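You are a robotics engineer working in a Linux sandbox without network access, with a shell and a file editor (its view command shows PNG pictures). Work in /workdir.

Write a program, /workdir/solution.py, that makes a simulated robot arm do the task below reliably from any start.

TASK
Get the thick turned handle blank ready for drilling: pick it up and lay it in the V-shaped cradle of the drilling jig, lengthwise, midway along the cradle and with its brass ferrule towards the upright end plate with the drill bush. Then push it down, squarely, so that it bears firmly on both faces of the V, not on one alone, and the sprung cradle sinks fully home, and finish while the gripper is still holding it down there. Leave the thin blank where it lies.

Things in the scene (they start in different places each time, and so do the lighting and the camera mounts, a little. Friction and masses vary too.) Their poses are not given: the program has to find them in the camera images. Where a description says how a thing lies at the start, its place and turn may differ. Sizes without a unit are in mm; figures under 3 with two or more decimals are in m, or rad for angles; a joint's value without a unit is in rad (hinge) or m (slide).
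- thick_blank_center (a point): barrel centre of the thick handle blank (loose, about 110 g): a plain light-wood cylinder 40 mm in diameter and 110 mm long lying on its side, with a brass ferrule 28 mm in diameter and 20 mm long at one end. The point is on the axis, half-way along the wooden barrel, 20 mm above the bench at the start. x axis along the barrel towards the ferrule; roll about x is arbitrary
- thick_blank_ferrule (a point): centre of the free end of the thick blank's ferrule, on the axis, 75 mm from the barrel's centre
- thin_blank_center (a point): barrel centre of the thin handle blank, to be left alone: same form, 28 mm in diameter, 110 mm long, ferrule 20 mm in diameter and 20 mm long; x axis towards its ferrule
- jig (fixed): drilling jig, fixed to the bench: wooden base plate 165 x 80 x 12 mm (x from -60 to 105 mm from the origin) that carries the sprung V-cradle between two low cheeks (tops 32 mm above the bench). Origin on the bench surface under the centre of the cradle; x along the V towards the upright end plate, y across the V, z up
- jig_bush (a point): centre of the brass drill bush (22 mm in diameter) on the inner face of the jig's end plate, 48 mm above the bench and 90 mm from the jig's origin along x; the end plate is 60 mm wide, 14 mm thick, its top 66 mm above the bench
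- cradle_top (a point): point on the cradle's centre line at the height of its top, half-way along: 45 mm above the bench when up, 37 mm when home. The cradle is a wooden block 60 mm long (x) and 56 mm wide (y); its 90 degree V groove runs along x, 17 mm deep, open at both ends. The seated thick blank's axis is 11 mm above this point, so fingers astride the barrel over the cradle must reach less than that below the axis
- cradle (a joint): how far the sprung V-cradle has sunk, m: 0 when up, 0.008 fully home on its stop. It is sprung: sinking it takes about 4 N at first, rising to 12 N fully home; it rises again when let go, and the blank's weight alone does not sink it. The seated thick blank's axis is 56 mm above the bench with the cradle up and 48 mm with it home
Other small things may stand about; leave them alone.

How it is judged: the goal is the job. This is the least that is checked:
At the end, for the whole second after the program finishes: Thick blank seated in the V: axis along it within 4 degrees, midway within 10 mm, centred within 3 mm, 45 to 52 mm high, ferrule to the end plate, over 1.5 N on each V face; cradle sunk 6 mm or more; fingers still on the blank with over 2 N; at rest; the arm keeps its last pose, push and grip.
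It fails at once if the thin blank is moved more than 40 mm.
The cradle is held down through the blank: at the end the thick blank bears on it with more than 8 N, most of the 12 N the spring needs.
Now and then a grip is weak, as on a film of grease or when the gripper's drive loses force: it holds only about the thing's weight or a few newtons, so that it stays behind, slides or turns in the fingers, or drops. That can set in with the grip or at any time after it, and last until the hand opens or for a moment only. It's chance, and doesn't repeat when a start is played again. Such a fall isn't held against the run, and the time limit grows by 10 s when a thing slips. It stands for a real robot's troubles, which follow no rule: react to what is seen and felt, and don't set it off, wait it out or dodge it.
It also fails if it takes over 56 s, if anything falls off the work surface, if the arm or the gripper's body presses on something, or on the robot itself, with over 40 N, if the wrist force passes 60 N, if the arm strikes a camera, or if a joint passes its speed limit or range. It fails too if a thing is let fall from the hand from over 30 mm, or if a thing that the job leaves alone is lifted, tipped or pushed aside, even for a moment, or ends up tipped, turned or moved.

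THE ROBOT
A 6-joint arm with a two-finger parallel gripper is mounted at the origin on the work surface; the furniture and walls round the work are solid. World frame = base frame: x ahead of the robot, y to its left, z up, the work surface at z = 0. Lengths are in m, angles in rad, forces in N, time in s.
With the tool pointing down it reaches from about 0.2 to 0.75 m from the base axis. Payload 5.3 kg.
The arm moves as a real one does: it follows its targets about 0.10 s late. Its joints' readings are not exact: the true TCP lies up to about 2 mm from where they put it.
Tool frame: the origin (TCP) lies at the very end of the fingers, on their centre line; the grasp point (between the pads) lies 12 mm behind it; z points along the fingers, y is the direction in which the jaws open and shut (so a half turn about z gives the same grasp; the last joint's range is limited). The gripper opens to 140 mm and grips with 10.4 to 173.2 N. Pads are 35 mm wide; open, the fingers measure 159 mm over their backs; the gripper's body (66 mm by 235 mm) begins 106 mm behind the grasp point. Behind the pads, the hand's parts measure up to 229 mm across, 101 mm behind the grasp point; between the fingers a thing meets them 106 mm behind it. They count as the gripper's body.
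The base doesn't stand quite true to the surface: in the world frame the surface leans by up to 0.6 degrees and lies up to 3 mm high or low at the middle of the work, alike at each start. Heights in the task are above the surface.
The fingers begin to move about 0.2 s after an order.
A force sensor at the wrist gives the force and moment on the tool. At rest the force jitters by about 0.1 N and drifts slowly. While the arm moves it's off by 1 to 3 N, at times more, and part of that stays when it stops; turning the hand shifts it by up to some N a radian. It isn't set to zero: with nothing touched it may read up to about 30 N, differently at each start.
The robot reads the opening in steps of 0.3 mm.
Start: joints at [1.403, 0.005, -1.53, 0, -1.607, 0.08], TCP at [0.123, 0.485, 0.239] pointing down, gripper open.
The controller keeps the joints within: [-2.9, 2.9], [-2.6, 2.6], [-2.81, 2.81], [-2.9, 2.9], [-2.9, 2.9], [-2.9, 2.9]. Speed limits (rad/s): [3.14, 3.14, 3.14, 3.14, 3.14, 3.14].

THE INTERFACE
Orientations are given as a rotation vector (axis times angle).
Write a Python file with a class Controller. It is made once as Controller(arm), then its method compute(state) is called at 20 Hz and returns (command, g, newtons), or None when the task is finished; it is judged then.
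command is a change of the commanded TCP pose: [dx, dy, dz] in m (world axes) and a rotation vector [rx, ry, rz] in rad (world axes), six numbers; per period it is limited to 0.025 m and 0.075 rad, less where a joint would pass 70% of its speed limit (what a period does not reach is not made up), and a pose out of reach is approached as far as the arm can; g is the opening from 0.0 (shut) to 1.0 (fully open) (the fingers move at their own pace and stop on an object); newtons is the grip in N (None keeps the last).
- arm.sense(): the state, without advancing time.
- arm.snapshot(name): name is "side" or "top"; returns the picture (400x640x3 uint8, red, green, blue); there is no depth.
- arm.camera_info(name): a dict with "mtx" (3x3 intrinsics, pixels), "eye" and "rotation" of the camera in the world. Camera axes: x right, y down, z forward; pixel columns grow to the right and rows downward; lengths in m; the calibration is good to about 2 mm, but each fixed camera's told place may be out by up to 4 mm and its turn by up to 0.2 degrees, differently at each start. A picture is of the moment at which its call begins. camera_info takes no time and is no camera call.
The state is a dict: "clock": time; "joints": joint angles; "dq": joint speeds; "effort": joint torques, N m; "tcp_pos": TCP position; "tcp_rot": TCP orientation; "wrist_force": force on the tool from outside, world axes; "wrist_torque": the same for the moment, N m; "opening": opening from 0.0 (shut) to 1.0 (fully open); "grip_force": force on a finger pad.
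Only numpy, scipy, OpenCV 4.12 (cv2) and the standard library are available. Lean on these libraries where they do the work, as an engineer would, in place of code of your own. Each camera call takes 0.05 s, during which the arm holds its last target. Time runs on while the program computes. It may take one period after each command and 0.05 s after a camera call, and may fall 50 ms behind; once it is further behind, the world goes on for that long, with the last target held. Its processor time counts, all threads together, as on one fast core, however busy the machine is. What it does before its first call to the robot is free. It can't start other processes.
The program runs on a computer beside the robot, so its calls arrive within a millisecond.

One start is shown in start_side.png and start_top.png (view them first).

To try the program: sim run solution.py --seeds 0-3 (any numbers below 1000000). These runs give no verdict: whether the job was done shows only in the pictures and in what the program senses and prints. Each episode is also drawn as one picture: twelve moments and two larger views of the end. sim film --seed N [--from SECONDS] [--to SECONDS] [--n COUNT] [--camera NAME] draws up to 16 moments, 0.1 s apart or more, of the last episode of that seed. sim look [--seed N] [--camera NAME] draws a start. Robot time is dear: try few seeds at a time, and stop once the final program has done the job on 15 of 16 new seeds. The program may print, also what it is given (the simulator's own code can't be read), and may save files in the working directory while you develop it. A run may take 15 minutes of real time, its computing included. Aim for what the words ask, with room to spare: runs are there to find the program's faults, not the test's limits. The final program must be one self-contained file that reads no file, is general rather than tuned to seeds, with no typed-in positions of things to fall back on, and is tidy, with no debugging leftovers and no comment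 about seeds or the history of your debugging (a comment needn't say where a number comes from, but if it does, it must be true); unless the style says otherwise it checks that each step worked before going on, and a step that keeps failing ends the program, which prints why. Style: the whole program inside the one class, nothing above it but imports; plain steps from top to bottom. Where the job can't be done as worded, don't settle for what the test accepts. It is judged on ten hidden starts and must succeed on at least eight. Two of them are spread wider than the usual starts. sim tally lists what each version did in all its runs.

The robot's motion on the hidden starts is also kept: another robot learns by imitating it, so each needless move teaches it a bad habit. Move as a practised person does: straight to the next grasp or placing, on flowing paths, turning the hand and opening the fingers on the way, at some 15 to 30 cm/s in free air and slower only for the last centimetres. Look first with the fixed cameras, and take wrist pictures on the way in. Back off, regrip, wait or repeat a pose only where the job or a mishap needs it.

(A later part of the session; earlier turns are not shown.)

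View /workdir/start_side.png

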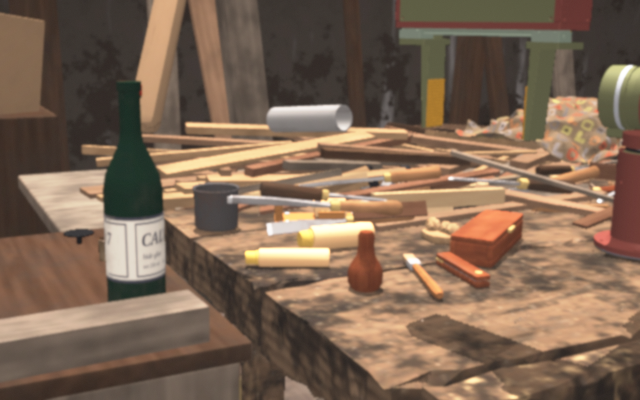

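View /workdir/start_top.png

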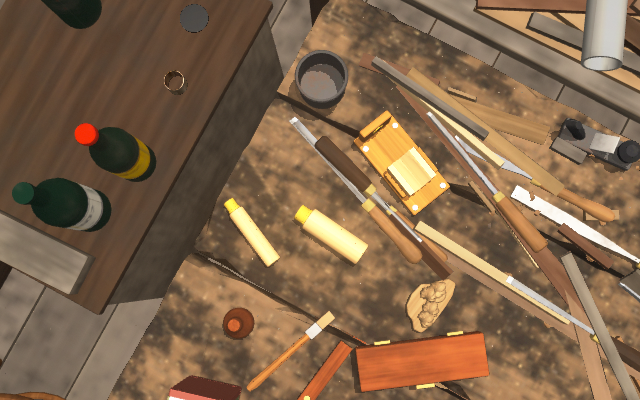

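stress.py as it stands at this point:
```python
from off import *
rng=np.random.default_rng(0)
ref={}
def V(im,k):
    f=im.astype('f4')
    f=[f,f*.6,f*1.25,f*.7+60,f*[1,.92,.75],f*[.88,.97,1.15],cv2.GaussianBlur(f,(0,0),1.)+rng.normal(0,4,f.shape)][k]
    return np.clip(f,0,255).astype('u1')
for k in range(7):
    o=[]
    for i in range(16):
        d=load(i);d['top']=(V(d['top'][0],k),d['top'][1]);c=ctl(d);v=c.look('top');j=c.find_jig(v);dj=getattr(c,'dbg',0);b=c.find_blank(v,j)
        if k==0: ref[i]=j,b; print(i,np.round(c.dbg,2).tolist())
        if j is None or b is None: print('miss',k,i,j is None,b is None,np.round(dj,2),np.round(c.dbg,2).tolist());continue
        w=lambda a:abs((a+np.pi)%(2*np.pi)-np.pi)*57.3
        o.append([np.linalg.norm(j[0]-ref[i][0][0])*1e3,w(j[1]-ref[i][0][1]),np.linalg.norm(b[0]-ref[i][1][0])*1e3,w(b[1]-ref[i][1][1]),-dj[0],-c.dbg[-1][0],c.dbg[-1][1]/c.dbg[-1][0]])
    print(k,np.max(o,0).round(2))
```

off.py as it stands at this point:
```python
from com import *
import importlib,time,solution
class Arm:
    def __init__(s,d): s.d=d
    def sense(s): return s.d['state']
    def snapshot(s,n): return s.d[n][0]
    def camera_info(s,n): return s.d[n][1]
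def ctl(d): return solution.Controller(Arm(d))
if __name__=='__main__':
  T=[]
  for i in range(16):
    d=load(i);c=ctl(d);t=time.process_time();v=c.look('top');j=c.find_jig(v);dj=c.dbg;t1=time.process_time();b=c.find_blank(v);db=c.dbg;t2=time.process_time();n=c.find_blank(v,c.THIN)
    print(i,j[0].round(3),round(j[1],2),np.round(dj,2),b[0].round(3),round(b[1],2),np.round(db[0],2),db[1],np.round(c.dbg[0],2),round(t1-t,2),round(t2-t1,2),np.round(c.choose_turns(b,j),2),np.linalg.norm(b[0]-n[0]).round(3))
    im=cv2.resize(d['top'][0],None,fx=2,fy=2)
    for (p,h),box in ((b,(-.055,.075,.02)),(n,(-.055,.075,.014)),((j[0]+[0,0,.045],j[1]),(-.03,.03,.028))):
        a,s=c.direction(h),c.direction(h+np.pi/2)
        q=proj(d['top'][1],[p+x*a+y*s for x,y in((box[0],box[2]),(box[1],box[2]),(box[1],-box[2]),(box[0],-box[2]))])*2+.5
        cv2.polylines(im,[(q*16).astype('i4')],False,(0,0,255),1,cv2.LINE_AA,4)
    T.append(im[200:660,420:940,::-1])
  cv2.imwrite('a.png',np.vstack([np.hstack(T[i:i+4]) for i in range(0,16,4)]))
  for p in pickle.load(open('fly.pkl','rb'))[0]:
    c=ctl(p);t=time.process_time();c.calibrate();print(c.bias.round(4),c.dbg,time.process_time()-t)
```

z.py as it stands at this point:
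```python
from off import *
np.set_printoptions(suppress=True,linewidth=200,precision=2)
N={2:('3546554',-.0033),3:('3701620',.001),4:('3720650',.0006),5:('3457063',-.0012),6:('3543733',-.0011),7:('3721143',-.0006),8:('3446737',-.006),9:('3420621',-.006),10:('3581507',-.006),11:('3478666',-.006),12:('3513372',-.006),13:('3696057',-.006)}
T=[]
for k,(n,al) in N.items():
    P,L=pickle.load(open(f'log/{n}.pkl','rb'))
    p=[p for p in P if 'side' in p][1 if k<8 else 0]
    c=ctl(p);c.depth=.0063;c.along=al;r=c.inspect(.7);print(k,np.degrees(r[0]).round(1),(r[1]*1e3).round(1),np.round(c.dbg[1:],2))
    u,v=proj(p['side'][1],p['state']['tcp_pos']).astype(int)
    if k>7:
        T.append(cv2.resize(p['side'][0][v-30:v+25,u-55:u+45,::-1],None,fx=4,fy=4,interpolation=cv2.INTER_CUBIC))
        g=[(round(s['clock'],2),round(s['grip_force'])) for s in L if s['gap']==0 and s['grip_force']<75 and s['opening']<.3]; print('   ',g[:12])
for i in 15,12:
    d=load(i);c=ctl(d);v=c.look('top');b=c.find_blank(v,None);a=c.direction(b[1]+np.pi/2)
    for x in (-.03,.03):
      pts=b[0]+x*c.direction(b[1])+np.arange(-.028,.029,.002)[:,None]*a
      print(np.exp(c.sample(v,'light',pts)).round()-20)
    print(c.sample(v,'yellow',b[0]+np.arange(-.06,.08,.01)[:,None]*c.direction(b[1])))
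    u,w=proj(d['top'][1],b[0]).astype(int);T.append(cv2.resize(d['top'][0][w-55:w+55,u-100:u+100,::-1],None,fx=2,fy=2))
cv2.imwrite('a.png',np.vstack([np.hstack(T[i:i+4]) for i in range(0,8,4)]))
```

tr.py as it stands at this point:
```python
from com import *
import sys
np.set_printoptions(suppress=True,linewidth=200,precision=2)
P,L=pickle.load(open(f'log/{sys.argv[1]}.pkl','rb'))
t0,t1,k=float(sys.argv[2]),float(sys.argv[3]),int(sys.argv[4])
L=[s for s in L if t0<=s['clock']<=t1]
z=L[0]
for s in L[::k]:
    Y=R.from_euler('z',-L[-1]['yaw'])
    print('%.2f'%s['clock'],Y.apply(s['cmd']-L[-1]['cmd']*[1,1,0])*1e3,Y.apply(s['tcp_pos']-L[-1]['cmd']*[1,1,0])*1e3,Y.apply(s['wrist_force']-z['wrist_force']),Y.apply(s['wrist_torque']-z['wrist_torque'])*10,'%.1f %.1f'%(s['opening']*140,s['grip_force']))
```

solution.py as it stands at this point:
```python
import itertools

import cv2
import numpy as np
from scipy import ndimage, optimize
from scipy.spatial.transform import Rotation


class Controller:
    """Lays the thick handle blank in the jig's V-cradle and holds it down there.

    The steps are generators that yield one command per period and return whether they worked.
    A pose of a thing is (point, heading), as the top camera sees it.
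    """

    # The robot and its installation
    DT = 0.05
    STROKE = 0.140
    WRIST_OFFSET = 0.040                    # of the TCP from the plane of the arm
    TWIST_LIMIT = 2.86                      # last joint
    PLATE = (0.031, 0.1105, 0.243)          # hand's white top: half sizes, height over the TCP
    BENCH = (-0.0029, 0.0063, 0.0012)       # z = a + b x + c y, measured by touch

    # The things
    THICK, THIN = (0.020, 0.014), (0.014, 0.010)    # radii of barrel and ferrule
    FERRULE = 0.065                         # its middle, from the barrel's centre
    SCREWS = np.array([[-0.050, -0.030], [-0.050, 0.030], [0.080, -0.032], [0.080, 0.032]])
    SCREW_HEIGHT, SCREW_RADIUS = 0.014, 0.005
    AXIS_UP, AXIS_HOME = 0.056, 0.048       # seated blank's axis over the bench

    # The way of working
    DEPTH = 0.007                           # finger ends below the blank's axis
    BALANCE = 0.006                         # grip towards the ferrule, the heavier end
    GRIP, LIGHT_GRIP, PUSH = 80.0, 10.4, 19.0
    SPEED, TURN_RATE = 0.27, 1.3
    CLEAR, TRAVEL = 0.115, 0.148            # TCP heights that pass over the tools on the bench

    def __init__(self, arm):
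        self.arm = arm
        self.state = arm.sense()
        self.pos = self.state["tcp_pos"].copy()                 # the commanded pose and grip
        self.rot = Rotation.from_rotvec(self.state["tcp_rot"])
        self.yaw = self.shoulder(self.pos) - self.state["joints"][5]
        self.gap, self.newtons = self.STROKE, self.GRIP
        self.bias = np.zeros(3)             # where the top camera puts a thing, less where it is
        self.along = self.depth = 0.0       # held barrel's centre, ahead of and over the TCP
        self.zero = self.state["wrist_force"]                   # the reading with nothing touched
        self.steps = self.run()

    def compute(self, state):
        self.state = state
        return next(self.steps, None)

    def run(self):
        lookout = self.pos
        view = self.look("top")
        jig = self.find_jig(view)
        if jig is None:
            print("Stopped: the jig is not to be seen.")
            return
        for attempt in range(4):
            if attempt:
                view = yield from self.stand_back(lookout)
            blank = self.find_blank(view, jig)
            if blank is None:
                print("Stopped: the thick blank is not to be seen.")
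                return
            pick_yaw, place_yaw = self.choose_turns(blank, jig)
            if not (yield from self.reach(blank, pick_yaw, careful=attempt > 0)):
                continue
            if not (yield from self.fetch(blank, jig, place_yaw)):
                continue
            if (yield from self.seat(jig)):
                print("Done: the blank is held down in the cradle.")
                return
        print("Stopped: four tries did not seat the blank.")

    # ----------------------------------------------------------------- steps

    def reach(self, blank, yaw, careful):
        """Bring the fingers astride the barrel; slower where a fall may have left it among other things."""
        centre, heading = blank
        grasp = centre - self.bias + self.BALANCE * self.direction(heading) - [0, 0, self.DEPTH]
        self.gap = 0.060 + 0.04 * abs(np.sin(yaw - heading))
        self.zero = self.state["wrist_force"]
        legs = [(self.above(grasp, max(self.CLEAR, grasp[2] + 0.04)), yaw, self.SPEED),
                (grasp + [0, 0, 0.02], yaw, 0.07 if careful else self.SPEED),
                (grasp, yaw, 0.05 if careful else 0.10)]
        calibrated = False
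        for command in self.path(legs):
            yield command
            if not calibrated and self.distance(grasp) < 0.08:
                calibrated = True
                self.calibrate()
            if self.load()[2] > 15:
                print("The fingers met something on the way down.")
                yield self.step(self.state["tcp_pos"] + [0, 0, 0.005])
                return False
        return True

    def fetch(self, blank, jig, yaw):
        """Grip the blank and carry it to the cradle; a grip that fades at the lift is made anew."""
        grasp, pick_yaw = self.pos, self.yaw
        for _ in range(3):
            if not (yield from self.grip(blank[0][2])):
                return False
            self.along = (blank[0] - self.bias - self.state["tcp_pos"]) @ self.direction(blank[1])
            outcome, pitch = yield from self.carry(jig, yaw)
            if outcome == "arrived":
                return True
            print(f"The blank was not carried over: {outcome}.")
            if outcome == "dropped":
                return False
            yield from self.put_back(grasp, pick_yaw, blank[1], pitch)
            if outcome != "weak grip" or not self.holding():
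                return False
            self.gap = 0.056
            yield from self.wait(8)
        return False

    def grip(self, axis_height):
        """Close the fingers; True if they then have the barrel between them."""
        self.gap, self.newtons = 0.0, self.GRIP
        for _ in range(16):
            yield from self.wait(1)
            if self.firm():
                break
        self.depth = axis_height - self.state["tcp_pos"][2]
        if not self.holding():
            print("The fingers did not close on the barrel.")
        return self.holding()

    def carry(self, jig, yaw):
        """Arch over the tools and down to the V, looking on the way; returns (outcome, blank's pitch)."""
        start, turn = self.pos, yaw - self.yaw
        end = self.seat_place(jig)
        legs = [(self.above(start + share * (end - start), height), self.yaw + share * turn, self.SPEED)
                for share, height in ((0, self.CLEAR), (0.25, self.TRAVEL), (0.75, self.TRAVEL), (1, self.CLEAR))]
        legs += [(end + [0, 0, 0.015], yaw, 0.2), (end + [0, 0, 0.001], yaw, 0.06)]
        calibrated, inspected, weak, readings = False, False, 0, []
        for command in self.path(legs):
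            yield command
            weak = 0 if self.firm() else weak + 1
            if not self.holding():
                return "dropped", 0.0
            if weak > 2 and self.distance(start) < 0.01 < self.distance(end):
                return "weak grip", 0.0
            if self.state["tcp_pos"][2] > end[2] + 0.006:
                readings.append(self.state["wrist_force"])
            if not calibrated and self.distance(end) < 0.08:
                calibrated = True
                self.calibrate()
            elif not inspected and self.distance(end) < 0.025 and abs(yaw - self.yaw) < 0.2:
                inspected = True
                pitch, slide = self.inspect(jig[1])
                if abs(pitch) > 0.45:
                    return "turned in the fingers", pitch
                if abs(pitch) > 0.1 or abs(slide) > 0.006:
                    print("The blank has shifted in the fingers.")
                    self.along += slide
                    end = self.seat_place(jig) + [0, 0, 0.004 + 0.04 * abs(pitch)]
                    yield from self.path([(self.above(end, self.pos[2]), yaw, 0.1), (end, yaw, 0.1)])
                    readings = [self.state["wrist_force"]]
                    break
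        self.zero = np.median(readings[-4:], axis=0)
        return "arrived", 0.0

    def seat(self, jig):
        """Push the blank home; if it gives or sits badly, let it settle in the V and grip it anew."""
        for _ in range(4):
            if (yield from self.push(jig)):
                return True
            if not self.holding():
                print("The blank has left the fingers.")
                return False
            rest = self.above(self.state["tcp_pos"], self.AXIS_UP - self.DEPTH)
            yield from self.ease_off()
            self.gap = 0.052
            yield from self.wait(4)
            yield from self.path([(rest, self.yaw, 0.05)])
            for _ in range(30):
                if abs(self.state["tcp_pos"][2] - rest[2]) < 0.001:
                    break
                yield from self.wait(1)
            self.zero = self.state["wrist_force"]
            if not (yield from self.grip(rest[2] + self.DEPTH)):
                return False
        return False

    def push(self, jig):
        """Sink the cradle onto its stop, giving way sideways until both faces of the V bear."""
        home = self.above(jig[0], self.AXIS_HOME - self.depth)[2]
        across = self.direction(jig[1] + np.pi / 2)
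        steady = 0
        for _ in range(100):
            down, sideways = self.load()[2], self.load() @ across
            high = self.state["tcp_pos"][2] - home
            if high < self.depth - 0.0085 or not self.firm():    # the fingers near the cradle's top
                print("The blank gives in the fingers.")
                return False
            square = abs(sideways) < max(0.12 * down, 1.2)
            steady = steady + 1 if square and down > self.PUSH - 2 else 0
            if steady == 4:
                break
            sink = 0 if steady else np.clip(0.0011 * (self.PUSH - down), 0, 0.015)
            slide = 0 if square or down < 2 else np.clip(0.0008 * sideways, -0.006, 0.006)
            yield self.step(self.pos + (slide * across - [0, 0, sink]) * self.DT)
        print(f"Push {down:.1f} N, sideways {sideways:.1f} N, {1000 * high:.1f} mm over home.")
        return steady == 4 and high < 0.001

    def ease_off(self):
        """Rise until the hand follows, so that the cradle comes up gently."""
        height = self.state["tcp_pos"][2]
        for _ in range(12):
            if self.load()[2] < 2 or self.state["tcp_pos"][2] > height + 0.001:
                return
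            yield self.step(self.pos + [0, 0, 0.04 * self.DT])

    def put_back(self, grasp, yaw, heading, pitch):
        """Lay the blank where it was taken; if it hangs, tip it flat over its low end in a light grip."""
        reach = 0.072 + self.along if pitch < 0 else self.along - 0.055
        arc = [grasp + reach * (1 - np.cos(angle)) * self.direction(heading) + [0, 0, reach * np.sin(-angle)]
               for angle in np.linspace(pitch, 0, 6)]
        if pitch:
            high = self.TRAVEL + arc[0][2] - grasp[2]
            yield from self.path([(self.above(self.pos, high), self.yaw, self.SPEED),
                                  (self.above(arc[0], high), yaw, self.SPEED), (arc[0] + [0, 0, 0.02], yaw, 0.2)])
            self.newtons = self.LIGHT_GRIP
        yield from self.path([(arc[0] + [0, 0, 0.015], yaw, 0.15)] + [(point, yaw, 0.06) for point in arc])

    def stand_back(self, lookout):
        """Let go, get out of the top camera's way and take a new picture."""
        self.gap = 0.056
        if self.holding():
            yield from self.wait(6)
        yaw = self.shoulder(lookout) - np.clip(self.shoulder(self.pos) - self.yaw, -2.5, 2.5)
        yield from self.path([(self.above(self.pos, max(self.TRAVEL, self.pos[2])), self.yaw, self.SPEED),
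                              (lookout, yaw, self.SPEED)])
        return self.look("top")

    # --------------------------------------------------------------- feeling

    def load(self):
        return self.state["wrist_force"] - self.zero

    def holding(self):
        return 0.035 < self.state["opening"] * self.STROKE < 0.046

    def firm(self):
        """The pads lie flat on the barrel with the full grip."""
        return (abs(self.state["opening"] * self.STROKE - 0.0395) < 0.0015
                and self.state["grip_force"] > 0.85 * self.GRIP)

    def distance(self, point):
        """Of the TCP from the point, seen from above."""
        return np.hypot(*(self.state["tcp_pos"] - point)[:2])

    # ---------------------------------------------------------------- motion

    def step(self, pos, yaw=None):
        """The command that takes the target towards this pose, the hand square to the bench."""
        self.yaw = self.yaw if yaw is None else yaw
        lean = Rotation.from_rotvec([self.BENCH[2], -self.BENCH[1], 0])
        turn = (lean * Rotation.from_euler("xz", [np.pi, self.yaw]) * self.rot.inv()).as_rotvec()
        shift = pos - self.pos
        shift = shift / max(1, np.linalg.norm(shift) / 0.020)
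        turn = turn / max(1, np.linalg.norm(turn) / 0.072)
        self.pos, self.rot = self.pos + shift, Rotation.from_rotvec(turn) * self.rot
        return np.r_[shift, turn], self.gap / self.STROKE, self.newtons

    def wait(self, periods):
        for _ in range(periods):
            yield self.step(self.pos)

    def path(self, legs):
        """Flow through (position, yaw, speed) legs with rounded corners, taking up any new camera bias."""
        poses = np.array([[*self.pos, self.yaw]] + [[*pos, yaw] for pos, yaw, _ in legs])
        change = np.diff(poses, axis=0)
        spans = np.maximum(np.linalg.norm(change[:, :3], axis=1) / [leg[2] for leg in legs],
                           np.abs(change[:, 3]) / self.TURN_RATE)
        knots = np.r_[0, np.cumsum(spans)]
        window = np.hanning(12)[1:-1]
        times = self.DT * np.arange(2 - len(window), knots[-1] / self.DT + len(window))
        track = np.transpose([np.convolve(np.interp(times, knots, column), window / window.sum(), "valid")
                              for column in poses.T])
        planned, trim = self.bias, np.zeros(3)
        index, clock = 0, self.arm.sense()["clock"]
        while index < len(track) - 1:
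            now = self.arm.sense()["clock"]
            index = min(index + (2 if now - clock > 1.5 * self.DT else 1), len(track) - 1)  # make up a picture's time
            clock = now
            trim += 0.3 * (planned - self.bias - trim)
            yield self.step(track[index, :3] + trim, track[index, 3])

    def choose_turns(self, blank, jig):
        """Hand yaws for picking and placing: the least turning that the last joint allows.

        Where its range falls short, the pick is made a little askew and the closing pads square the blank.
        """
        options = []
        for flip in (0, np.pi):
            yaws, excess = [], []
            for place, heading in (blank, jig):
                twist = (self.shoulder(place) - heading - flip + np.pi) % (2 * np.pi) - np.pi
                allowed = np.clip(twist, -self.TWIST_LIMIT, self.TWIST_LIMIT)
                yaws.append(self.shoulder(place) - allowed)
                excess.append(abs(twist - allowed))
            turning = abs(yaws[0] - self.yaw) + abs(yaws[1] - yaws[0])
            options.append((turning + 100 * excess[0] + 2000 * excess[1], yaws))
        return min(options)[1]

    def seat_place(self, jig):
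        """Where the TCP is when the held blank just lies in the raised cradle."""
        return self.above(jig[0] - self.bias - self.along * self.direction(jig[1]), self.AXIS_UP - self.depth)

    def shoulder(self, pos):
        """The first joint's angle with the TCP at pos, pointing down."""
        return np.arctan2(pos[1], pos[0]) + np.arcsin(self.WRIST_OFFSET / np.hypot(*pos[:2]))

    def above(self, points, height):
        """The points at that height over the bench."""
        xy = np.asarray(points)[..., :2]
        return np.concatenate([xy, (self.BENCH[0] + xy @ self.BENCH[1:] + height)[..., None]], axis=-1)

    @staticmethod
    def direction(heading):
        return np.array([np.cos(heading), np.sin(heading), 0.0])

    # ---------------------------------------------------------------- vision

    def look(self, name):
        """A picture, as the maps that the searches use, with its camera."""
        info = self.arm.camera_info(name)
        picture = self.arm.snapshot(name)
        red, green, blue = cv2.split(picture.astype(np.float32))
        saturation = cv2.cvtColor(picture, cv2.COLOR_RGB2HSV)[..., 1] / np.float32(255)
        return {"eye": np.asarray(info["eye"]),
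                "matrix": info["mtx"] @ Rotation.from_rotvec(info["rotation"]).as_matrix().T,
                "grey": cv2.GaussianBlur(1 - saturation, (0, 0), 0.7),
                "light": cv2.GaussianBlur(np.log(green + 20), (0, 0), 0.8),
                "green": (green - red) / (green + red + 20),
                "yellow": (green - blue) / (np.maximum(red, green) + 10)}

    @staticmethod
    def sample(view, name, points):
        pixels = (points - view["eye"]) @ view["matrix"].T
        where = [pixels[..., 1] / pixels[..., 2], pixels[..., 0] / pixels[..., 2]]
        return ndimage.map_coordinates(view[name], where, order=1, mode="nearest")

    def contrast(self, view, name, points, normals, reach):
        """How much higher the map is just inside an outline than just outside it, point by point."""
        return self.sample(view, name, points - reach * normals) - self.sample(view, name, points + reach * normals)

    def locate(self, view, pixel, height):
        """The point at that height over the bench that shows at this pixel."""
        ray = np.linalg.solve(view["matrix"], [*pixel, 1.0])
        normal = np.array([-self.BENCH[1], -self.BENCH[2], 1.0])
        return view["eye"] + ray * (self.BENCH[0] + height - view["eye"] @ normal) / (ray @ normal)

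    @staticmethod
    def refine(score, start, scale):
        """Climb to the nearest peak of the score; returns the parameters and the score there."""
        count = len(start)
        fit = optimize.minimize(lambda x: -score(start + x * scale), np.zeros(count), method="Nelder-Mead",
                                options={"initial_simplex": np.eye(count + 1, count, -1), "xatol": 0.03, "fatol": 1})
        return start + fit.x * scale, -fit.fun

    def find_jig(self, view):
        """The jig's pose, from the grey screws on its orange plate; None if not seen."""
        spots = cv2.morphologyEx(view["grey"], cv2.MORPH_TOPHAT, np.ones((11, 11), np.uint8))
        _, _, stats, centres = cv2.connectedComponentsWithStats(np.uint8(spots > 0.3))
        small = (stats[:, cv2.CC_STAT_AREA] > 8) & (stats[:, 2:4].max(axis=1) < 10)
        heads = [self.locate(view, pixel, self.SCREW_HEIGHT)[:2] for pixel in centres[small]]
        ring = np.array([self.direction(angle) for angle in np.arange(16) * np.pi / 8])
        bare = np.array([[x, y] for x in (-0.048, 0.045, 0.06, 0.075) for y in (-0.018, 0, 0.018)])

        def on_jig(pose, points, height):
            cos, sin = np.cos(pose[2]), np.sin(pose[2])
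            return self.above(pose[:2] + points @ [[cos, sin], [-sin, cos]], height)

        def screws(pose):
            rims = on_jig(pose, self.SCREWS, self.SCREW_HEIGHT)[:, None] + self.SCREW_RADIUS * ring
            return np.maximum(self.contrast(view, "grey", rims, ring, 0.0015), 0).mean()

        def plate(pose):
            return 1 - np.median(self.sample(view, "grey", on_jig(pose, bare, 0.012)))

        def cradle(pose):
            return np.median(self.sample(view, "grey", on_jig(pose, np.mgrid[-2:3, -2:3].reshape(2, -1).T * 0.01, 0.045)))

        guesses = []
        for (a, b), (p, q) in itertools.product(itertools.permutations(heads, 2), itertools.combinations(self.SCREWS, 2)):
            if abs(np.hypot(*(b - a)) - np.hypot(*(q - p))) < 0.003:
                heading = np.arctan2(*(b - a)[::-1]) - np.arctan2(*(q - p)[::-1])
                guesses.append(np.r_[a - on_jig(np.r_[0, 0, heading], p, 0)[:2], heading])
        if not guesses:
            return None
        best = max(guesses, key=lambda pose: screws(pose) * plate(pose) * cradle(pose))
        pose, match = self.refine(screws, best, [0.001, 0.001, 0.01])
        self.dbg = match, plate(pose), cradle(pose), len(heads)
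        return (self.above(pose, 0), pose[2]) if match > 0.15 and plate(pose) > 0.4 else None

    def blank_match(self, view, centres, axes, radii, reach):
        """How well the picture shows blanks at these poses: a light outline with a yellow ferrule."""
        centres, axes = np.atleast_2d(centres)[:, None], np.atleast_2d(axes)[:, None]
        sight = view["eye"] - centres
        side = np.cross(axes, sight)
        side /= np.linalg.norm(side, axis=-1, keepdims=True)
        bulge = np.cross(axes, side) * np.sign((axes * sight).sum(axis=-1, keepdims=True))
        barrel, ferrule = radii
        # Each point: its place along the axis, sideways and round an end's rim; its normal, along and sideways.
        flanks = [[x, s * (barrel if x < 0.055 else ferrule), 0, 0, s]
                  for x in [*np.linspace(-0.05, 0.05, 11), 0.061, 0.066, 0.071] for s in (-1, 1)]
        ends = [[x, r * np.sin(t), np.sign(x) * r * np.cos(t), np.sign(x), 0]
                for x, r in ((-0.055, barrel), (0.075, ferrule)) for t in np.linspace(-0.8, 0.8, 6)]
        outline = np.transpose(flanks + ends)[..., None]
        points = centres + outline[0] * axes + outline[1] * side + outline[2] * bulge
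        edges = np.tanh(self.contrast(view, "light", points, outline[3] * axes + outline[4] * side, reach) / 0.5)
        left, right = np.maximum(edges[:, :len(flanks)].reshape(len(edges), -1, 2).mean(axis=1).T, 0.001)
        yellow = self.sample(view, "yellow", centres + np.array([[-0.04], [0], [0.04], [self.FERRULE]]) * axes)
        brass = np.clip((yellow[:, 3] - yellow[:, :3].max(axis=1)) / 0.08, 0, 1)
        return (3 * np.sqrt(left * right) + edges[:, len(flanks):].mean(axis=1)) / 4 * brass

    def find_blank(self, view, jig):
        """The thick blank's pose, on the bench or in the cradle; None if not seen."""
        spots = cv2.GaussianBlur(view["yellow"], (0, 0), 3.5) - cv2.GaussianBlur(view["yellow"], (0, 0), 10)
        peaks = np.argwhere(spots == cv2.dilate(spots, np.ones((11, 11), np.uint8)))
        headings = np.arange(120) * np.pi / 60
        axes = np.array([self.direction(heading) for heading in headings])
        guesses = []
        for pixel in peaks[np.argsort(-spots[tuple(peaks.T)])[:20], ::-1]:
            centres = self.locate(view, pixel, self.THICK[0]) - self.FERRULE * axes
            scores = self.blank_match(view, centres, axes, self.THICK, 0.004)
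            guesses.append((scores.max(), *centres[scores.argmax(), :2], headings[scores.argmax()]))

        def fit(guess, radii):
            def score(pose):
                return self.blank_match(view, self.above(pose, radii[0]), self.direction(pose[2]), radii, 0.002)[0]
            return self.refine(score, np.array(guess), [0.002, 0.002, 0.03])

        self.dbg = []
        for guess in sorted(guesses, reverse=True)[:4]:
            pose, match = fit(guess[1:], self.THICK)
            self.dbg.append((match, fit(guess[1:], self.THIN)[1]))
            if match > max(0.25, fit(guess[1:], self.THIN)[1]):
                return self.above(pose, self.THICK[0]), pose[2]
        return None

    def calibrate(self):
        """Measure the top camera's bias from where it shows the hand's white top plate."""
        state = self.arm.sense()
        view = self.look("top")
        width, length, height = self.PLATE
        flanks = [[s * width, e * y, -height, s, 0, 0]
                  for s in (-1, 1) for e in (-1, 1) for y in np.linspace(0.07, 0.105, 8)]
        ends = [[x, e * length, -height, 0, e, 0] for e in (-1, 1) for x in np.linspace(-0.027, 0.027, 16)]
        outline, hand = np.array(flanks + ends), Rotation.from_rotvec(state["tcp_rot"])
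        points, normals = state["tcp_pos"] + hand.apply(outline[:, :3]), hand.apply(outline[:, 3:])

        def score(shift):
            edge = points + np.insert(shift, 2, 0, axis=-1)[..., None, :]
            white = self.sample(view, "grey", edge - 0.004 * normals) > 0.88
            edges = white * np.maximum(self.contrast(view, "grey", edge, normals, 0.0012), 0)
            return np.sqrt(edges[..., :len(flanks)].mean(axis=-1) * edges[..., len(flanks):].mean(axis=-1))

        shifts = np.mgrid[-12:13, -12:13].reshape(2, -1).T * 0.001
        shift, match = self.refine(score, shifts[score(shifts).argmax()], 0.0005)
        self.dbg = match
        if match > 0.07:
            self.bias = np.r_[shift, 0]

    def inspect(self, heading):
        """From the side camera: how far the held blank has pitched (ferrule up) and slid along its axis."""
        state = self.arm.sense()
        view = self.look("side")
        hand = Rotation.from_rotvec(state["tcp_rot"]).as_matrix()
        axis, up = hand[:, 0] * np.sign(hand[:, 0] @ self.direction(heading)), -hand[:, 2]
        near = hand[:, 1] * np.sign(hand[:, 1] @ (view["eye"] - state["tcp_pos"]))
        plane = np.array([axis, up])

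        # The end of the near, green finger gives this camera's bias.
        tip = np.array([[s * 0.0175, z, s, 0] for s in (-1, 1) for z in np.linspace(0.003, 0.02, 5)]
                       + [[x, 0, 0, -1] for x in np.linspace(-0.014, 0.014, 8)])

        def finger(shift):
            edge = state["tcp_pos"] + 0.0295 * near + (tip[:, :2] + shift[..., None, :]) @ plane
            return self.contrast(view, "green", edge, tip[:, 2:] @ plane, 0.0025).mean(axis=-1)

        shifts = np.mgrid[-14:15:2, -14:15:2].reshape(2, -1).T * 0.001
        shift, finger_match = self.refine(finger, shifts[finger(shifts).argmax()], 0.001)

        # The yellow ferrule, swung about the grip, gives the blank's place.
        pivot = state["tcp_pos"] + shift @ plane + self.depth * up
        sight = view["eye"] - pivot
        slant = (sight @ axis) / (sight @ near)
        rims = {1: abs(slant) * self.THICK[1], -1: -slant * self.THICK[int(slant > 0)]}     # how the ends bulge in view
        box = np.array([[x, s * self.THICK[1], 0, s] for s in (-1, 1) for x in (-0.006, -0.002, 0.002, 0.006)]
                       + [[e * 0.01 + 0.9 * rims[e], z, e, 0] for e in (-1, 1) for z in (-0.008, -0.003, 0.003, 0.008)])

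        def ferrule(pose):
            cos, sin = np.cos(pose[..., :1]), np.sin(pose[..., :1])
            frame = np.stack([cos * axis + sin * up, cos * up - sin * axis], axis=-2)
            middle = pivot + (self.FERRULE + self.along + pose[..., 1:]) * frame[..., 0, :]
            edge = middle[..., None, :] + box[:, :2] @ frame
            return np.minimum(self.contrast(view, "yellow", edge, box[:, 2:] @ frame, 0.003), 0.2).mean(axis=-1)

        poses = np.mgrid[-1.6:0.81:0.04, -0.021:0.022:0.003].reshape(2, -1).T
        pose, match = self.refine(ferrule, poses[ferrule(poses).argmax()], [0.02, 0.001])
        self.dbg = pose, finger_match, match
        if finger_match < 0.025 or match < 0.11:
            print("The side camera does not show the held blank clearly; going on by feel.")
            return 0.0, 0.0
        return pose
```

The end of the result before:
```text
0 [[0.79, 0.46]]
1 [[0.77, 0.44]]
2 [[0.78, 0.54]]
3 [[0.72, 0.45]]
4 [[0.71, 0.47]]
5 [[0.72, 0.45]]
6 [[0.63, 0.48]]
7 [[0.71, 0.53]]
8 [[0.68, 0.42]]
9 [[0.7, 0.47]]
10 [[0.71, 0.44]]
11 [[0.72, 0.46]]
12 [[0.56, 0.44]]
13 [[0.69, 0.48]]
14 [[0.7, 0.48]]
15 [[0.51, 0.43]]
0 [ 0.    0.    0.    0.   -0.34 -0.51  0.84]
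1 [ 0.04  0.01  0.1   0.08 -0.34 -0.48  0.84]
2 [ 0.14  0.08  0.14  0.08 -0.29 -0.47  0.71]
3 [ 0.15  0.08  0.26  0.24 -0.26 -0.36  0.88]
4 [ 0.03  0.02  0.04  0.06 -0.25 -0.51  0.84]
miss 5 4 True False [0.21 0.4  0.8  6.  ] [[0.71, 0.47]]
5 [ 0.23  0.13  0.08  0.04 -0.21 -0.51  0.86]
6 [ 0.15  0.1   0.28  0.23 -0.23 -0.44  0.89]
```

```bash
cd /workdir; python3 - <<'E'
s=open('solution.py').read()
a=s.index("        self.dbg = []\n");b=s.index("    def calibrate")
s=s[:a]+'''        self.dbg = []
        fits = [fit(guess[1:], self.THICK) for guess in sorted(guesses)[-3:]]
        for pose, match in sorted(fits, key=lambda found: -found[1]):
            self.dbg.append((match, fit(pose, self.THIN)[1]))
            if match > max(0.35, 0.9 * fit(pose, self.THIN)[1]):
                return self.above(pose, self.THICK[0]), pose[2]
        return None

'''+s[b:]
s=s.replace("plate(pose) > 0.4","plate(pose) > 0.3")
open('solution.py','w').write(s)
E
python3 stress.py | tail -7; cat > z.py <<'E'
from off import *
for i in range(16):
    d=load(i);c=ctl(d);v=c.look('top');b=c.find_blank(v,None)
    m=np.zeros((400,640),'u1');a=c.direction(b[1])
    q=proj(d['top'][1],[b[0]-.05*a,b[0]+.07*a]).astype(int).tolist();cv2.line(m,q[0],q[1],255,32)
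    d['top']=(cv2.inpaint(d['top'][0],m,3,0),d['top'][1]);c=ctl(d)
    print(i,c.find_blank(c.look('top'),None),np.round(c.dbg,2).tolist())
E
python3 z.py
cat > drop.txt <<'E'

_B2=Controller
class Controller(_B2):
    fired=0
    def compute(s,st):
        r=super().compute(st)
        if r is None: return r
        if s.gap==0 and s.fired==0 and st['grip_force']>50 and (COND): s.fired=1
        if 0<s.fired<5: s.fired+=1; return r[0],0.33,r[2]
        return r
E
(cat solution.py wrap.txt; sed "s/COND/st['tcp_pos'][2]>0.018 and st['tcp_pos'][1]>0.25 or False/" drop.txt | sed "s/st\['tcp_pos'\]\[2\]>0.018/s.pos[2]>0.02/") > d1.py; sim run d1.py --seeds 10 | grep -v drawn
(cat solution.py wrap.txt; sed "s/COND/s.pos[2]<0.085 and st['tcp_pos'][1]<0.21/" drop.txt) > d2.py; sim run d2.py --seeds 11 | grep -v drawn
(cat solution.py wrap.txt; sed "s/COND/s.pos[1]<0.27/" drop.txt) > d3.py; sim run d3.py --seeds 13
```

```text
0 [ 0.    0.    0.    0.   -0.34 -0.51  0.86]
1 [ 0.04  0.01  0.1   0.08 -0.34 -0.48  0.87]
2 [ 0.14  0.08  0.14  0.08 -0.29 -0.47  0.67]
3 [ 0.15  0.08  0.26  0.24 -0.26 -0.36  0.91]
4 [ 0.03  0.02  0.04  0.06 -0.25 -0.51  0.86]
5 [ 0.43  0.13  0.08  0.04 -0.21 -0.51  0.86]
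6 [ 0.15  0.1   0.28  0.23 -0.23 -0.44  0.89]
0 None [[0.26, 0.84], [0.24, 0.19], [0.23, 0.19]]
1 None [[0.29, 0.82], [0.22, 0.31], [0.2, 0.23]]
2 None [[0.28, 0.81], [0.23, 0.25], [0.18, 0.26]]
3 None [[0.31, 0.22], [0.25, 0.29], [0.22, 0.17]]
4 None [[0.48, 0.64], [0.22, 0.31], [0.21, 0.22]]
5 None [[0.25, 0.74], [0.22, 0.34], [0.17, 0.18]]
6 None [[0.27, 0.15], [0.21, 0.34], [0.19, 0.08]]
7 None [[0.37, 0.76], [0.23, 0.07], [0.23, 0.25]]
8 None [[0.32, 0.21], [0.27, 0.7], [0.26, 0.17]]
9 None [[0.31, 0.24], [0.25, 0.78], [0.22, 0.09]]
10 None [[0.35, 0.8], [0.21, 0.31], [0.17, 0.06]]
11 None [[0.32, 0.25], [0.3, 0.85], [0.24, 0.3]]
12 None [[0.26, 0.73], [0.22, 0.33], [0.18, 0.08]]
13 None [[0.33, 0.79], [0.28, 0.19], [0.21, 0.21]]
14 None [[0.27, 0.21], [0.26, 0.76], [0.23, 0.17]]
15 None [[0.32, 0.75], [0.18, 0.11], [0.18, 0.18]]
seed 10: stopped at 3.85 s: the force at the wrist passed 60 N (3.85 s, 0.1 s of it while the program computed)
  peaks (forces smoothed over 0.04 s; joint_speed as a share of its limit): {'wrist_N': 60.83, 'joint_speed': 0.32}
  printed:
    log/3581507.pkl
      t 0.00 blank (array([0.388 , 0.3816, 0.02  ]), 5.88) jig [0.543 0.17  0.001] 0.64
      t 1.40 cal [1.5 1.5] 0.22
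    The blank was not carried over: weak grip.
1 run
seed 11: ran (24.9 s, 0.4 s of it while the program computed)
  peaks (forces smoothed over 0.04 s; joint_speed as a share of its limit): {'wrist_N': 55.05, 'joint_speed': 0.26}
  printed:
    log/3478666.pkl
      t 0.00 blank (array([0.414 , 0.2772, 0.02  ]), 0.57) jig [0.528 0.187 0.001] 0.76
      t 1.56 cal [-4.4 -0. ] 0.15
      t 3.81 cal [-4.3 -0.9] 0.13
      t 4.06 z 0.128 insp -0.6 deg -1.2 mm 0.04 0.19
    The blank was not carried over: dropped.
      t 7.26 blank (array([0.536 , 0.1796, 0.0207]), 0.81) jig [0.528 0.187 0.001] 0.76
      t 9.36 cal [-3.8 -0.4] 0.17
    The fingers met something on the way down.
      t 13.61 blank (array([0.5352, 0.1788, 0.0207]), 0.81) jig [0.528 0.187 0.001] 0.76
      t 15.70 cal [-3.9 -0.3] 0.17
    The fingers met something on the way down.
      t 19.95 blank (array([0.5345, 0.1778, 0.0207]), 0.82) jig [0.528 0.187 0.001] 0.76
      t 22.05 cal [-3.8 -0.3] 0.17
    The fingers met something on the way down.
    Stopped: four tries did not seat the blank.
      t 23.55 cal [-3.5 -1.7] 0.23
1 run
seed 13: ran (21.02 s, 0.42 s of it while the program computed)
  peaks (forces smoothed over 0.04 s; joint_speed as a share of its limit): {'wrist_N': 42.04, 'joint_speed': 0.18}
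  printed:
    log/3696057.pkl
      t 0.00 blank (array([0.391 , 0.3421, 0.02  ]), 0.93) jig [0.541 0.166 0.001] 0.87
      t 1.37 cal [1.9 1.4] 0.11
      t 3.92 cal [ 2.9 -0.2] 0.14
    The blank was not carried over: dropped.
      t 6.37 blank (array([0.5026, 0.196 , 0.0205]), 0.77) jig [0.541 0.166 0.001] 0.87
      t 8.32 cal [ 2.8 -0. ] 0.13
    The fingers met something on the way down.
      t 11.62 blank (array([0.5026, 0.1959, 0.0205]), 0.77) jig [0.541 0.166 0.001] 0.87
      t 13.57 cal [2.8 0. ] 0.14
    The fingers met something on the way down.
      t 16.87 blank (array([0.5026, 0.1959, 0.0205]), 0.77) jig [0.541 0.166 0.001] 0.87
      t 18.82 cal [2.8 0.1] 0.14
    The fingers met something on the way down.
    Stopped: four tries did not seat the blank.
      t 19.68 cal [ 2.9 -0.4] 0.13
seed 13 drawn, picture: /workdir/pics/film_41_13.png
1 run
```

```bash
cd /workdir; sim film --seed 13 --from 3.2 --to 11 --n 12 --camera side;  sim film --seed 10 --from 2.6 --to 3.85 --n 12 --camera side; cat > z.py <<'E'
from off import *
T=[]
for n in '3478666','3696057':
    P,L=pickle.load(open(f'log/{n}.pkl','rb'))
    p=[p for p in P if 'top' in p][3]
    T.append(cv2.resize(p['top'][0][100:260,320:480,::-1],None,fx=4,fy=4,interpolation=cv2.INTER_CUBIC))
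    c=ctl(p);c.find_blank(c.look('top'),None);print(c.dbg)
cv2.imwrite('a.png',np.hstack(T))
E
python3 z.py; python3 tr.py 3696057 9.4 10.6 1; ls -t pics | head -3
```

View /workdir/a.png

```text
picture: /workdir/pics/part_0_13.png
picture: /workdir/pics/part_1_10.png
[(np.float64(0.4210028648376465), np.float64(0.33055710792541504))]
[(np.float64(0.44498682022094727), np.float64(0.33102506399154663))]
9.42 [-105.5  -254.65  119.99] [-107.28 -255.16   90.07] [0. 0. 0.] [0. 0. 0.] 57.6 0.0
9.47 [-104.3  -251.76  129.97] [-107.62 -254.77   96.6 ] [-0.42 -0.92  1.17] [-0.1  -0.01 -0.05] 56.6 0.0
9.52 [-102.27 -246.87  138.89] [-107.64 -254.75  105.48] [-1.8  -1.72  1.8 ] [-0.79 -0.44  0.16] 56.3 0.0
9.57 [ -99.35 -239.8   146.04] [-107.39 -254.06  115.27] [-1.22 -2.29  2.6 ] [-2.12  0.94 -0.12] 56.0 0.0
9.62 [ -95.57 -230.69  151.36] [-106.24 -251.55  124.94] [-1.21 -2.49  5.04] [-2.49  1.02 -0.12] 56.0 0.0
9.67 [ -91.14 -219.99  155.25] [-104.14 -246.9   133.62] [-1.15 -2.96  3.3 ] [-2.71  1.06 -0.08] 56.0 0.0
9.72 [ -86.29 -208.28  158.23] [-101.06 -239.84  141.  ] [-3.68 -2.55  3.23] [-0.97  2.51  0.18] 56.0 0.0
9.77 [ -81.25 -196.12  160.82] [ -95.93 -231.98  148.57] [-0.45 -2.78  6.32] [-2.41  0.32  0.26] 56.0 0.0
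9.82 [ -76.17 -183.86  163.31] [ -90.01 -222.73  154.7 ] [-0.69 -0.16  5.89] [-1.97 -0.24  0.47] 56.0 0.0
9.87 [ -71.09 -171.61  165.8 ] [ -84.55 -211.55  158.78] [-1.74 -1.72  4.49] [-0.98  0.13  0.61] 56.0 0.0
9.92 [ -66.02 -159.35  168.3 ] [ -79.28 -199.48  161.81] [-0.97 -1.46  3.44] [-0.6   0.32  0.81] 56.0 0.0
9.97 [ -60.94 -147.09  170.79] [ -74.02 -187.13  164.46] [-1.47 -1.52  3.48] [-0.49  0.17  0.96] 56.0 0.0
10.02 [ -55.86 -134.83  173.28] [ -68.76 -174.73  167.01] [ 0.32 -0.53  2.82] [-0.5   0.27  1.26] 56.0 0.0
10.07 [ -50.78 -122.58  175.78] [ -63.5  -162.32  169.54] [0.3  0.75 3.  ] [-0.62  0.23  1.32] 56.0 0.0
10.12 [ -45.7  -110.32  178.27] [ -58.25 -149.93  172.07] [-1.14 -0.78  3.85] [-0.66  0.22  1.49] 56.0 0.0
10.17 [-40.62 -98.06 180.76] [ -53.   -137.54  174.59] [ 0.13 -2.68  1.77] [-0.72  0.33  1.57] 56.0 0.0
10.22 [-35.55 -85.8  183.25] [ -47.77 -125.15  177.12] [ 0.55 -1.95  1.27] [-0.76  0.42  2.  ] 56.0 0.0
10.27 [-30.47 -73.55 185.75] [ -42.54 -112.76  179.64] [-1.06 -0.15  4.29] [-0.83  0.31  2.04] 56.0 0.0
10.32 [-25.39 -61.29 188.24] [ -37.33 -100.37  182.15] [-2.72  1.7   3.59] [-0.93  0.39  2.29] 56.0 0.0
10.37 [-20.31 -49.03 190.73] [-32.12 -87.98 184.67] [-2.86 -1.05  4.55] [-1.03  0.48  2.57] 56.0 0.0
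10.42 [-15.23 -36.77 193.23] [-26.92 -75.59 187.18] [-2.18  0.2   2.58] [-1.06  0.39  2.75] 56.0 0.0
10.47 [-10.16 -24.52 195.72] [-21.72 -63.2  189.69] [-1.77 -0.26  4.03] [-1.11  0.46  3.04] 56.0 0.0
10.52 [ -5.08 -12.26 198.21] [-16.61 -50.77 192.09] [-1.86 -0.69  6.28] [-1.35  0.21  3.27] 56.0 0.0
10.57 [  0.    0.  200.7] [-11.9  -38.17 194.04] [-0.55  0.1   4.69] [-1.35  0.16  3.44] 56.0 0.0
part_1_10.png
part_0_13.png
film_41_13.png
```

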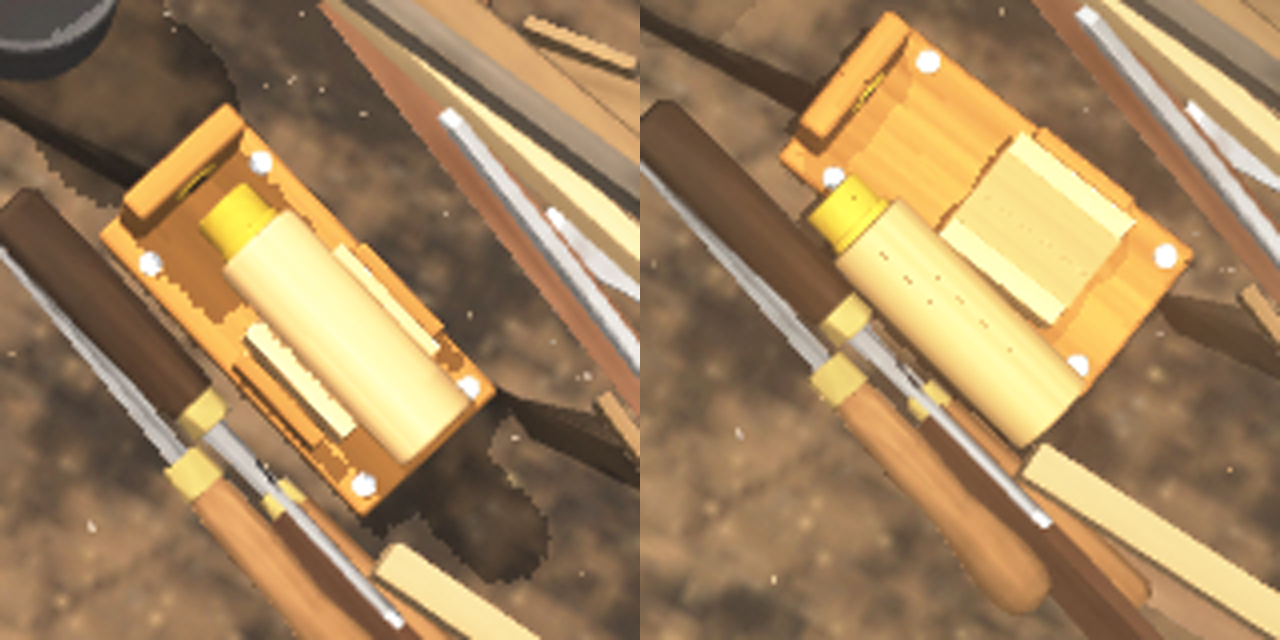

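View /workdir/pics/part_0_13.png

View /workdir/pics/part_1_10.png

```bash
cd /workdir; python3 tr.py 3696057 8.3 9.4 1; python3 tr.py 3478666 9.6 11 1
```

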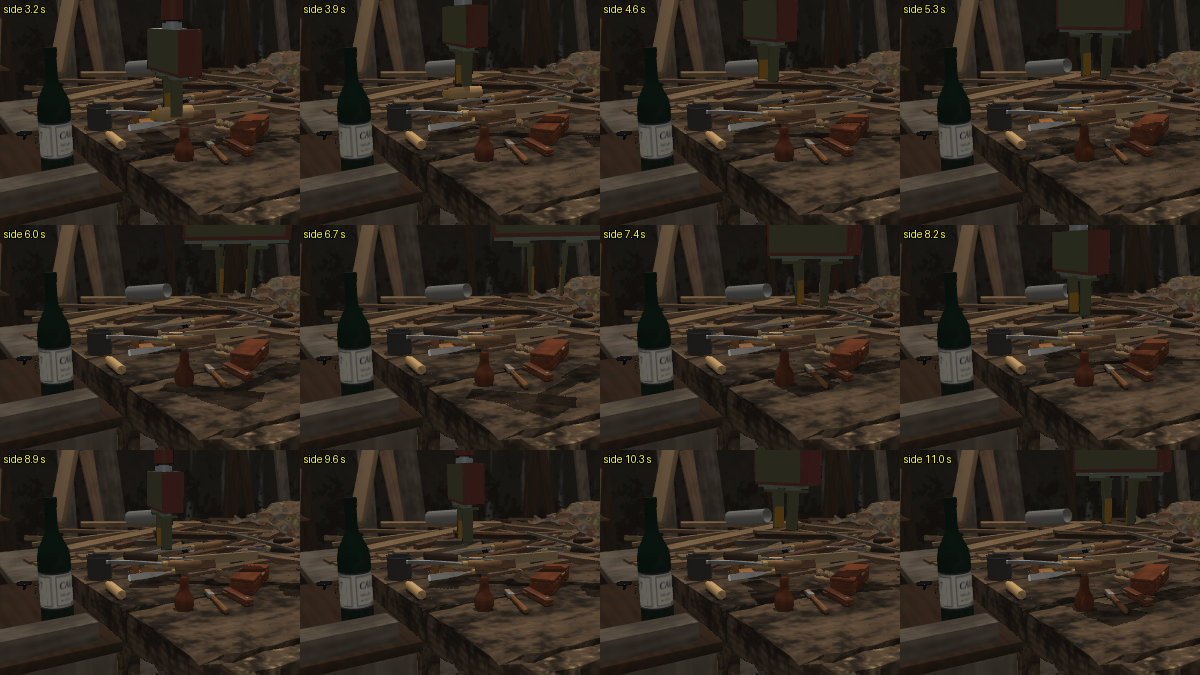

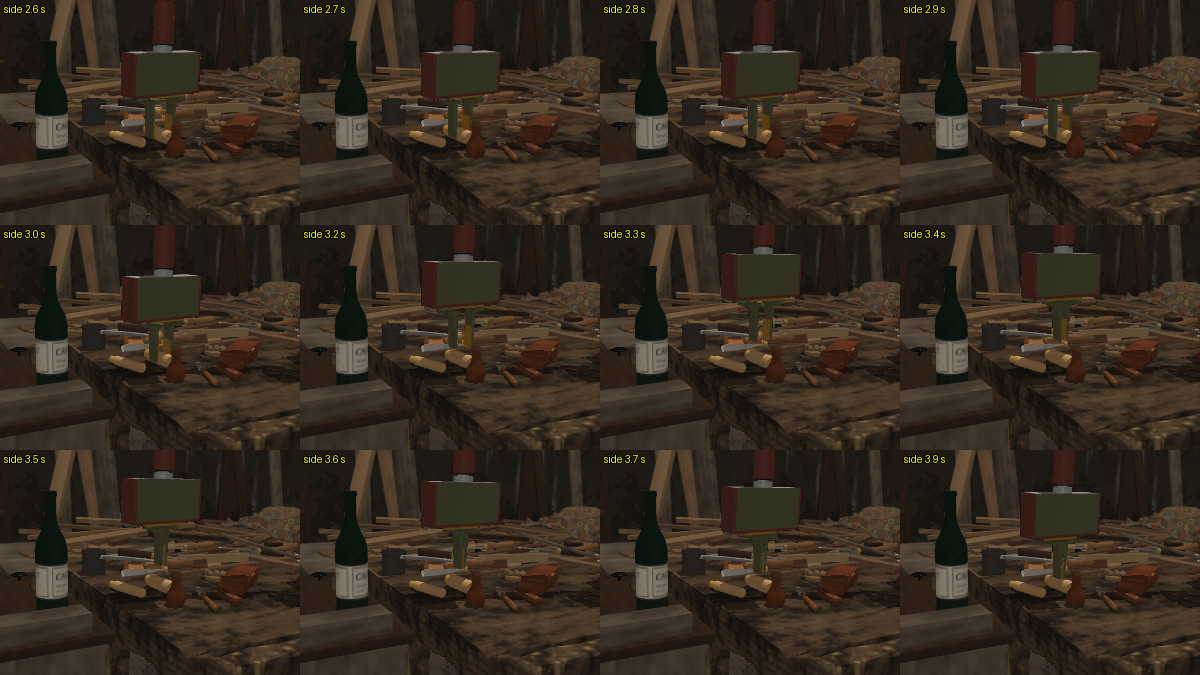

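```text
8.32 [ -6.32  31.17 123.14] [-17.55  76.36 135.2 ] [0. 0. 0.] [0. 0. 0.] 60.1 0.0
8.42 [ -4.09  17.03 118.42] [-14.34  55.59 129.48] [-0.52  3.47  0.07] [ 4.17  0.62 -0.04] 60.1 0.0
8.47 [ -2.93   9.66 115.  ] [-12.38  45.15 126.98] [-1.2   1.45 -0.78] [ 3.04  0.57 -0.64] 60.1 0.0
8.52 [ -2.13   4.6  111.55] [ -9.78  31.89 123.19] [-0.26 -1.99 -0.73] [-2.19 -0.75 -0.77] 60.1 0.0
8.57 [ -1.66   1.63 108.08] [ -7.97  20.52 119.01] [-0.06 -3.18 -1.43] [-2.87 -0.64 -1.  ] 60.1 0.0
8.62 [ -1.44   0.23 104.6 ] [ -6.82  12.33 115.11] [-0.84 -2.9  -0.25] [-2.06  0.16 -0.93] 60.1 0.0
8.67 [ -1.37  -0.23 101.1 ] [ -5.57   6.67 111.51] [ 0.69 -3.35 -0.29] [-1.7  -0.19 -1.13] 60.1 0.0
8.72 [-1.36 -0.31 97.6 ] [ -4.38   3.09 108.14] [-2.4  -2.07 -0.94] [-0.59  0.85 -1.06] 60.1 0.0
8.77 [-1.36 -0.31 94.1 ] [ -2.53   0.78 105.71] [-1.77 -1.79 -1.02] [-0.15  0.47 -1.08] 60.1 0.0
8.82 [-1.36 -0.31 90.6 ] [ -0.2   -0.76 103.89] [-1.29 -1.06  0.52] [-0.25 -0.97 -1.18] 60.1 0.0
8.87 [-1.36 -0.32 87.1 ] [  1.1   -1.46 101.22] [-1.42 -0.86  0.51] [ 0.26 -0.71 -1.19] 60.1 0.0
8.92 [-1.36 -0.32 83.6 ] [ 1.22 -1.6  97.61] [-1.5  -0.17 -0.62] [ 0.51 -0.28 -1.  ] 60.1 0.0
8.97 [-1.36 -0.32 80.1 ] [ 0.89 -1.55 93.59] [-2.67  0.52 -1.18] [ 0.71  0.09 -1.03] 60.1 0.0
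9.02 [-1.36 -0.32 76.6 ] [ 0.5  -1.28 89.47] [-1.13 -1.23 -0.47] [ 0.58  0.19 -1.06] 60.1 0.0
9.07 [-1.36 -0.32 73.1 ] [ 0.2  -0.8  85.36] [-1.89 -1.08 -0.11] [ 0.77  0.28 -1.14] 60.1 0.0
9.12 [ 0.09 -0.57 86.85] [ 0.09 -0.57 81.85] [-7.67  1.42 38.05] [24.94  9.04  1.55] 60.1 20.8
9.17 [ 0.09 -0.57 87.95] [ 0.3  -0.54 81.44] [-10.75   4.88  47.53] [33.6  19.32  3.26] 60.1 23.0
9.22 [ 0.09 -0.57 90.27] [ 0.36 -0.5  81.75] [-7.84  2.51 11.18] [14.21 16.6   1.74] 60.1 5.9
9.27 [ 0.09 -0.57 94.61] [ 0.6  -0.57 82.75] [-1.16 -0.77 -1.45] [ 0.8  -0.33 -1.09] 60.1 0.0
9.32 [  0.08  -0.49 101.29] [ 0.43 -0.52 84.16] [-1.23 -0.86 -1.7 ] [ 0.93 -0.66 -1.11] 60.1 0.0
9.37 [  0.     0.   110.04] [-0.56 -0.2  86.35] [-1.88  0.27 -2.57] [ 0.97 -0.02 -1.11] 60.1 0.0
9.61 [ -0.89   1.08 108.3 ] [ -6.37  19.92 119.18] [0. 0. 0.] [0. 0. 0.] 60.1 0.0
9.66 [ -0.72  -0.33 104.85] [ -5.32  11.59 115.41] [ 0.15 -1.37 -1.26] [ 0.65  0.53 -0.07] 60.1 0.0
9.71 [ -0.68  -0.78 101.36] [ -4.24   5.8  111.88] [-0.63  0.58 -0.85] [1.16 0.39 0.02] 60.1 0.0
9.76 [-0.69 -0.86 97.86] [ -3.37   2.2  108.43] [-0.79  2.28 -0.74] [ 2.15  1.18 -0.05] 60.1 0.0
9.81 [-0.7  -0.86 94.36] [ -1.96  -0.12 105.8 ] [-1.52  1.35 -0.15] [ 2.81  1.15 -0.01] 60.1 0.0
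9.86 [-0.71 -0.86 90.86] [  0.17  -1.8  103.98] [-0.06  2.05  2.2 ] [ 2.4  -0.56  0.09] 60.1 0.0
9.91 [-0.71 -0.86 87.36] [  1.56  -2.67 101.52] [-0.56  2.61  1.26] [ 2.96 -0.17  0.03] 60.1 0.0
9.96 [-0.72 -0.86 83.86] [ 1.75 -2.84 98.04] [-0.11  2.88  1.45] [3.38 0.37 0.02] 60.1 0.0
10.01 [-0.72 -0.86 80.36] [ 1.43 -2.74 94.06] [0.21 2.84 0.42] [ 3.5   0.59 -0.01] 60.1 0.0
10.06 [-0.72 -0.86 76.86] [ 1.08 -2.35 89.92] [-0.41  1.75  1.59] [3.46 0.8  0.06] 60.1 0.0
10.11 [-0.72 -0.86 73.36] [ 0.81 -1.77 85.78] [0.82 2.53 0.41] [ 3.65  0.69 -0.05] 60.1 0.0
10.16 [-0.72 -0.86 69.86] [ 0.53 -1.4  81.76] [0.16 2.96 0.84] [ 3.64  0.66 -0.04] 60.1 0.0
10.21 [-0.72 -0.86 66.36] [ 0.27 -1.22 77.86] [-0.48  1.97 -0.87] [ 3.53  0.74 -0.12] 60.1 0.0
10.26 [-0.72 -0.86 62.86] [ 0.06 -1.12 74.06] [0.36 2.22 0.38] [3.42 0.74 0.  ] 60.1 0.0
10.31 [-0.72 -0.86 59.36] [-0.1  -1.05 70.34] [-0.39  1.87  0.04] [ 3.49  0.77 -0.06] 60.1 0.0
10.36 [-0.72 -0.86 55.86] [-0.21 -0.98 66.68] [-0.7   2.54 -0.19] [3.35 0.83 0.03] 60.1 0.0
10.41 [-0.72 -0.86 52.36] [-0.29 -0.91 63.08] [-0.74  3.84  2.72] [ 8.35  1.07 -0.19] 60.1 1.4
10.46 [-0.73 -0.86 48.86] [-0.33 -0.33 59.6 ] [0.36 7.79 3.8 ] [17.55  0.65 -0.77] 60.1 2.9
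10.51 [-0.73 -0.86 45.39] [-0.32  0.17 56.03] [0.97 7.44 2.24] [16.31  0.47 -0.55] 60.1 2.2
10.56 [-0.73 -0.86 41.97] [-0.13  0.02 52.37] [0.75 4.83 0.88] [10.39  0.25 -0.32] 60.1 1.2
10.61 [-0.73 -0.86 38.67] [-0.13  0.01 48.78] [-0.08  4.78  0.72] [ 7.98  0.34 -0.34] 60.1 0.8
10.66 [-0.73 -0.86 35.52] [-0.16  0.01 45.31] [-0.49  4.49  4.4 ] [8.79 1.51 0.11] 60.1 2.1
10.71 [-0.73 -0.86 32.55] [-0.14 -0.   42.18] [-1.4   5.53  6.67] [11.83  4.01  0.26] 60.1 3.6
10.76 [-0.73 -0.86 29.75] [-0.12 -0.01 39.23] [-2.32  5.5   9.47] [13.73  6.13  0.33] 60.1 5.1
10.81 [ 0.    0.   42.56] [ 0.    0.   37.56] [-9.41 13.05 51.95] [47.53 27.38  2.83] 60.1 26.0
10.86 [ 0.    0.   43.66] [ 0.04 -0.03 37.5 ] [-12.33  14.17  56.91] [54.84 34.33  3.21] 60.1 29.2
10.91 [ 0.    0.   45.98] [ 0.03 -0.05 37.73] [-11.13  11.56  36.33] [38.95 31.27  3.12] 60.1 18.5
10.96 [ 0.    0.   50.32] [-0.12 -0.03 37.99] [-3.06  4.93 13.17] [14.62  8.5   0.85] 60.1 6.6
```

```bash
cd /workdir; cat > z.py <<'E'
from off import *
def est(d):
    c=ctl(d);v=c.look('top');p,h=c.find_blank(v,None)
    ray=(v['eye']-p)/(v['eye']-p)[2]
    f=lambda q:c.blank_match(v,c.above(q,.02)+q[3]*ray,c.direction(q[2]),c.THICK,.002)[0]
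    q,m=c.refine(f,np.r_[p[:2],h,.01],[.001,.001,.01,.02]);return round(20+q[3]*1e3,1)
print([float(est(load(i))) for i in range(16)])
for n in '3478666','3696057':
    P,L=pickle.load(open(f'log/{n}.pkl','rb'))
    print([float(est(p)) for p in P if 'top' in p and p['state']['tcp_pos'][0]<.2])
E
python3 z.py
```

```text
[13.0, 19.0, 18.9, -1.0, -9.5, -10.4, -9.8, -3.7, -8.6, 4.2, 10.6, 3.2, -21.4, 2.3, -3.5, -14.5]
[3.2, 60.0, 56.8, 63.1]
[2.3, 20.9, 21.3, 21.4]
```

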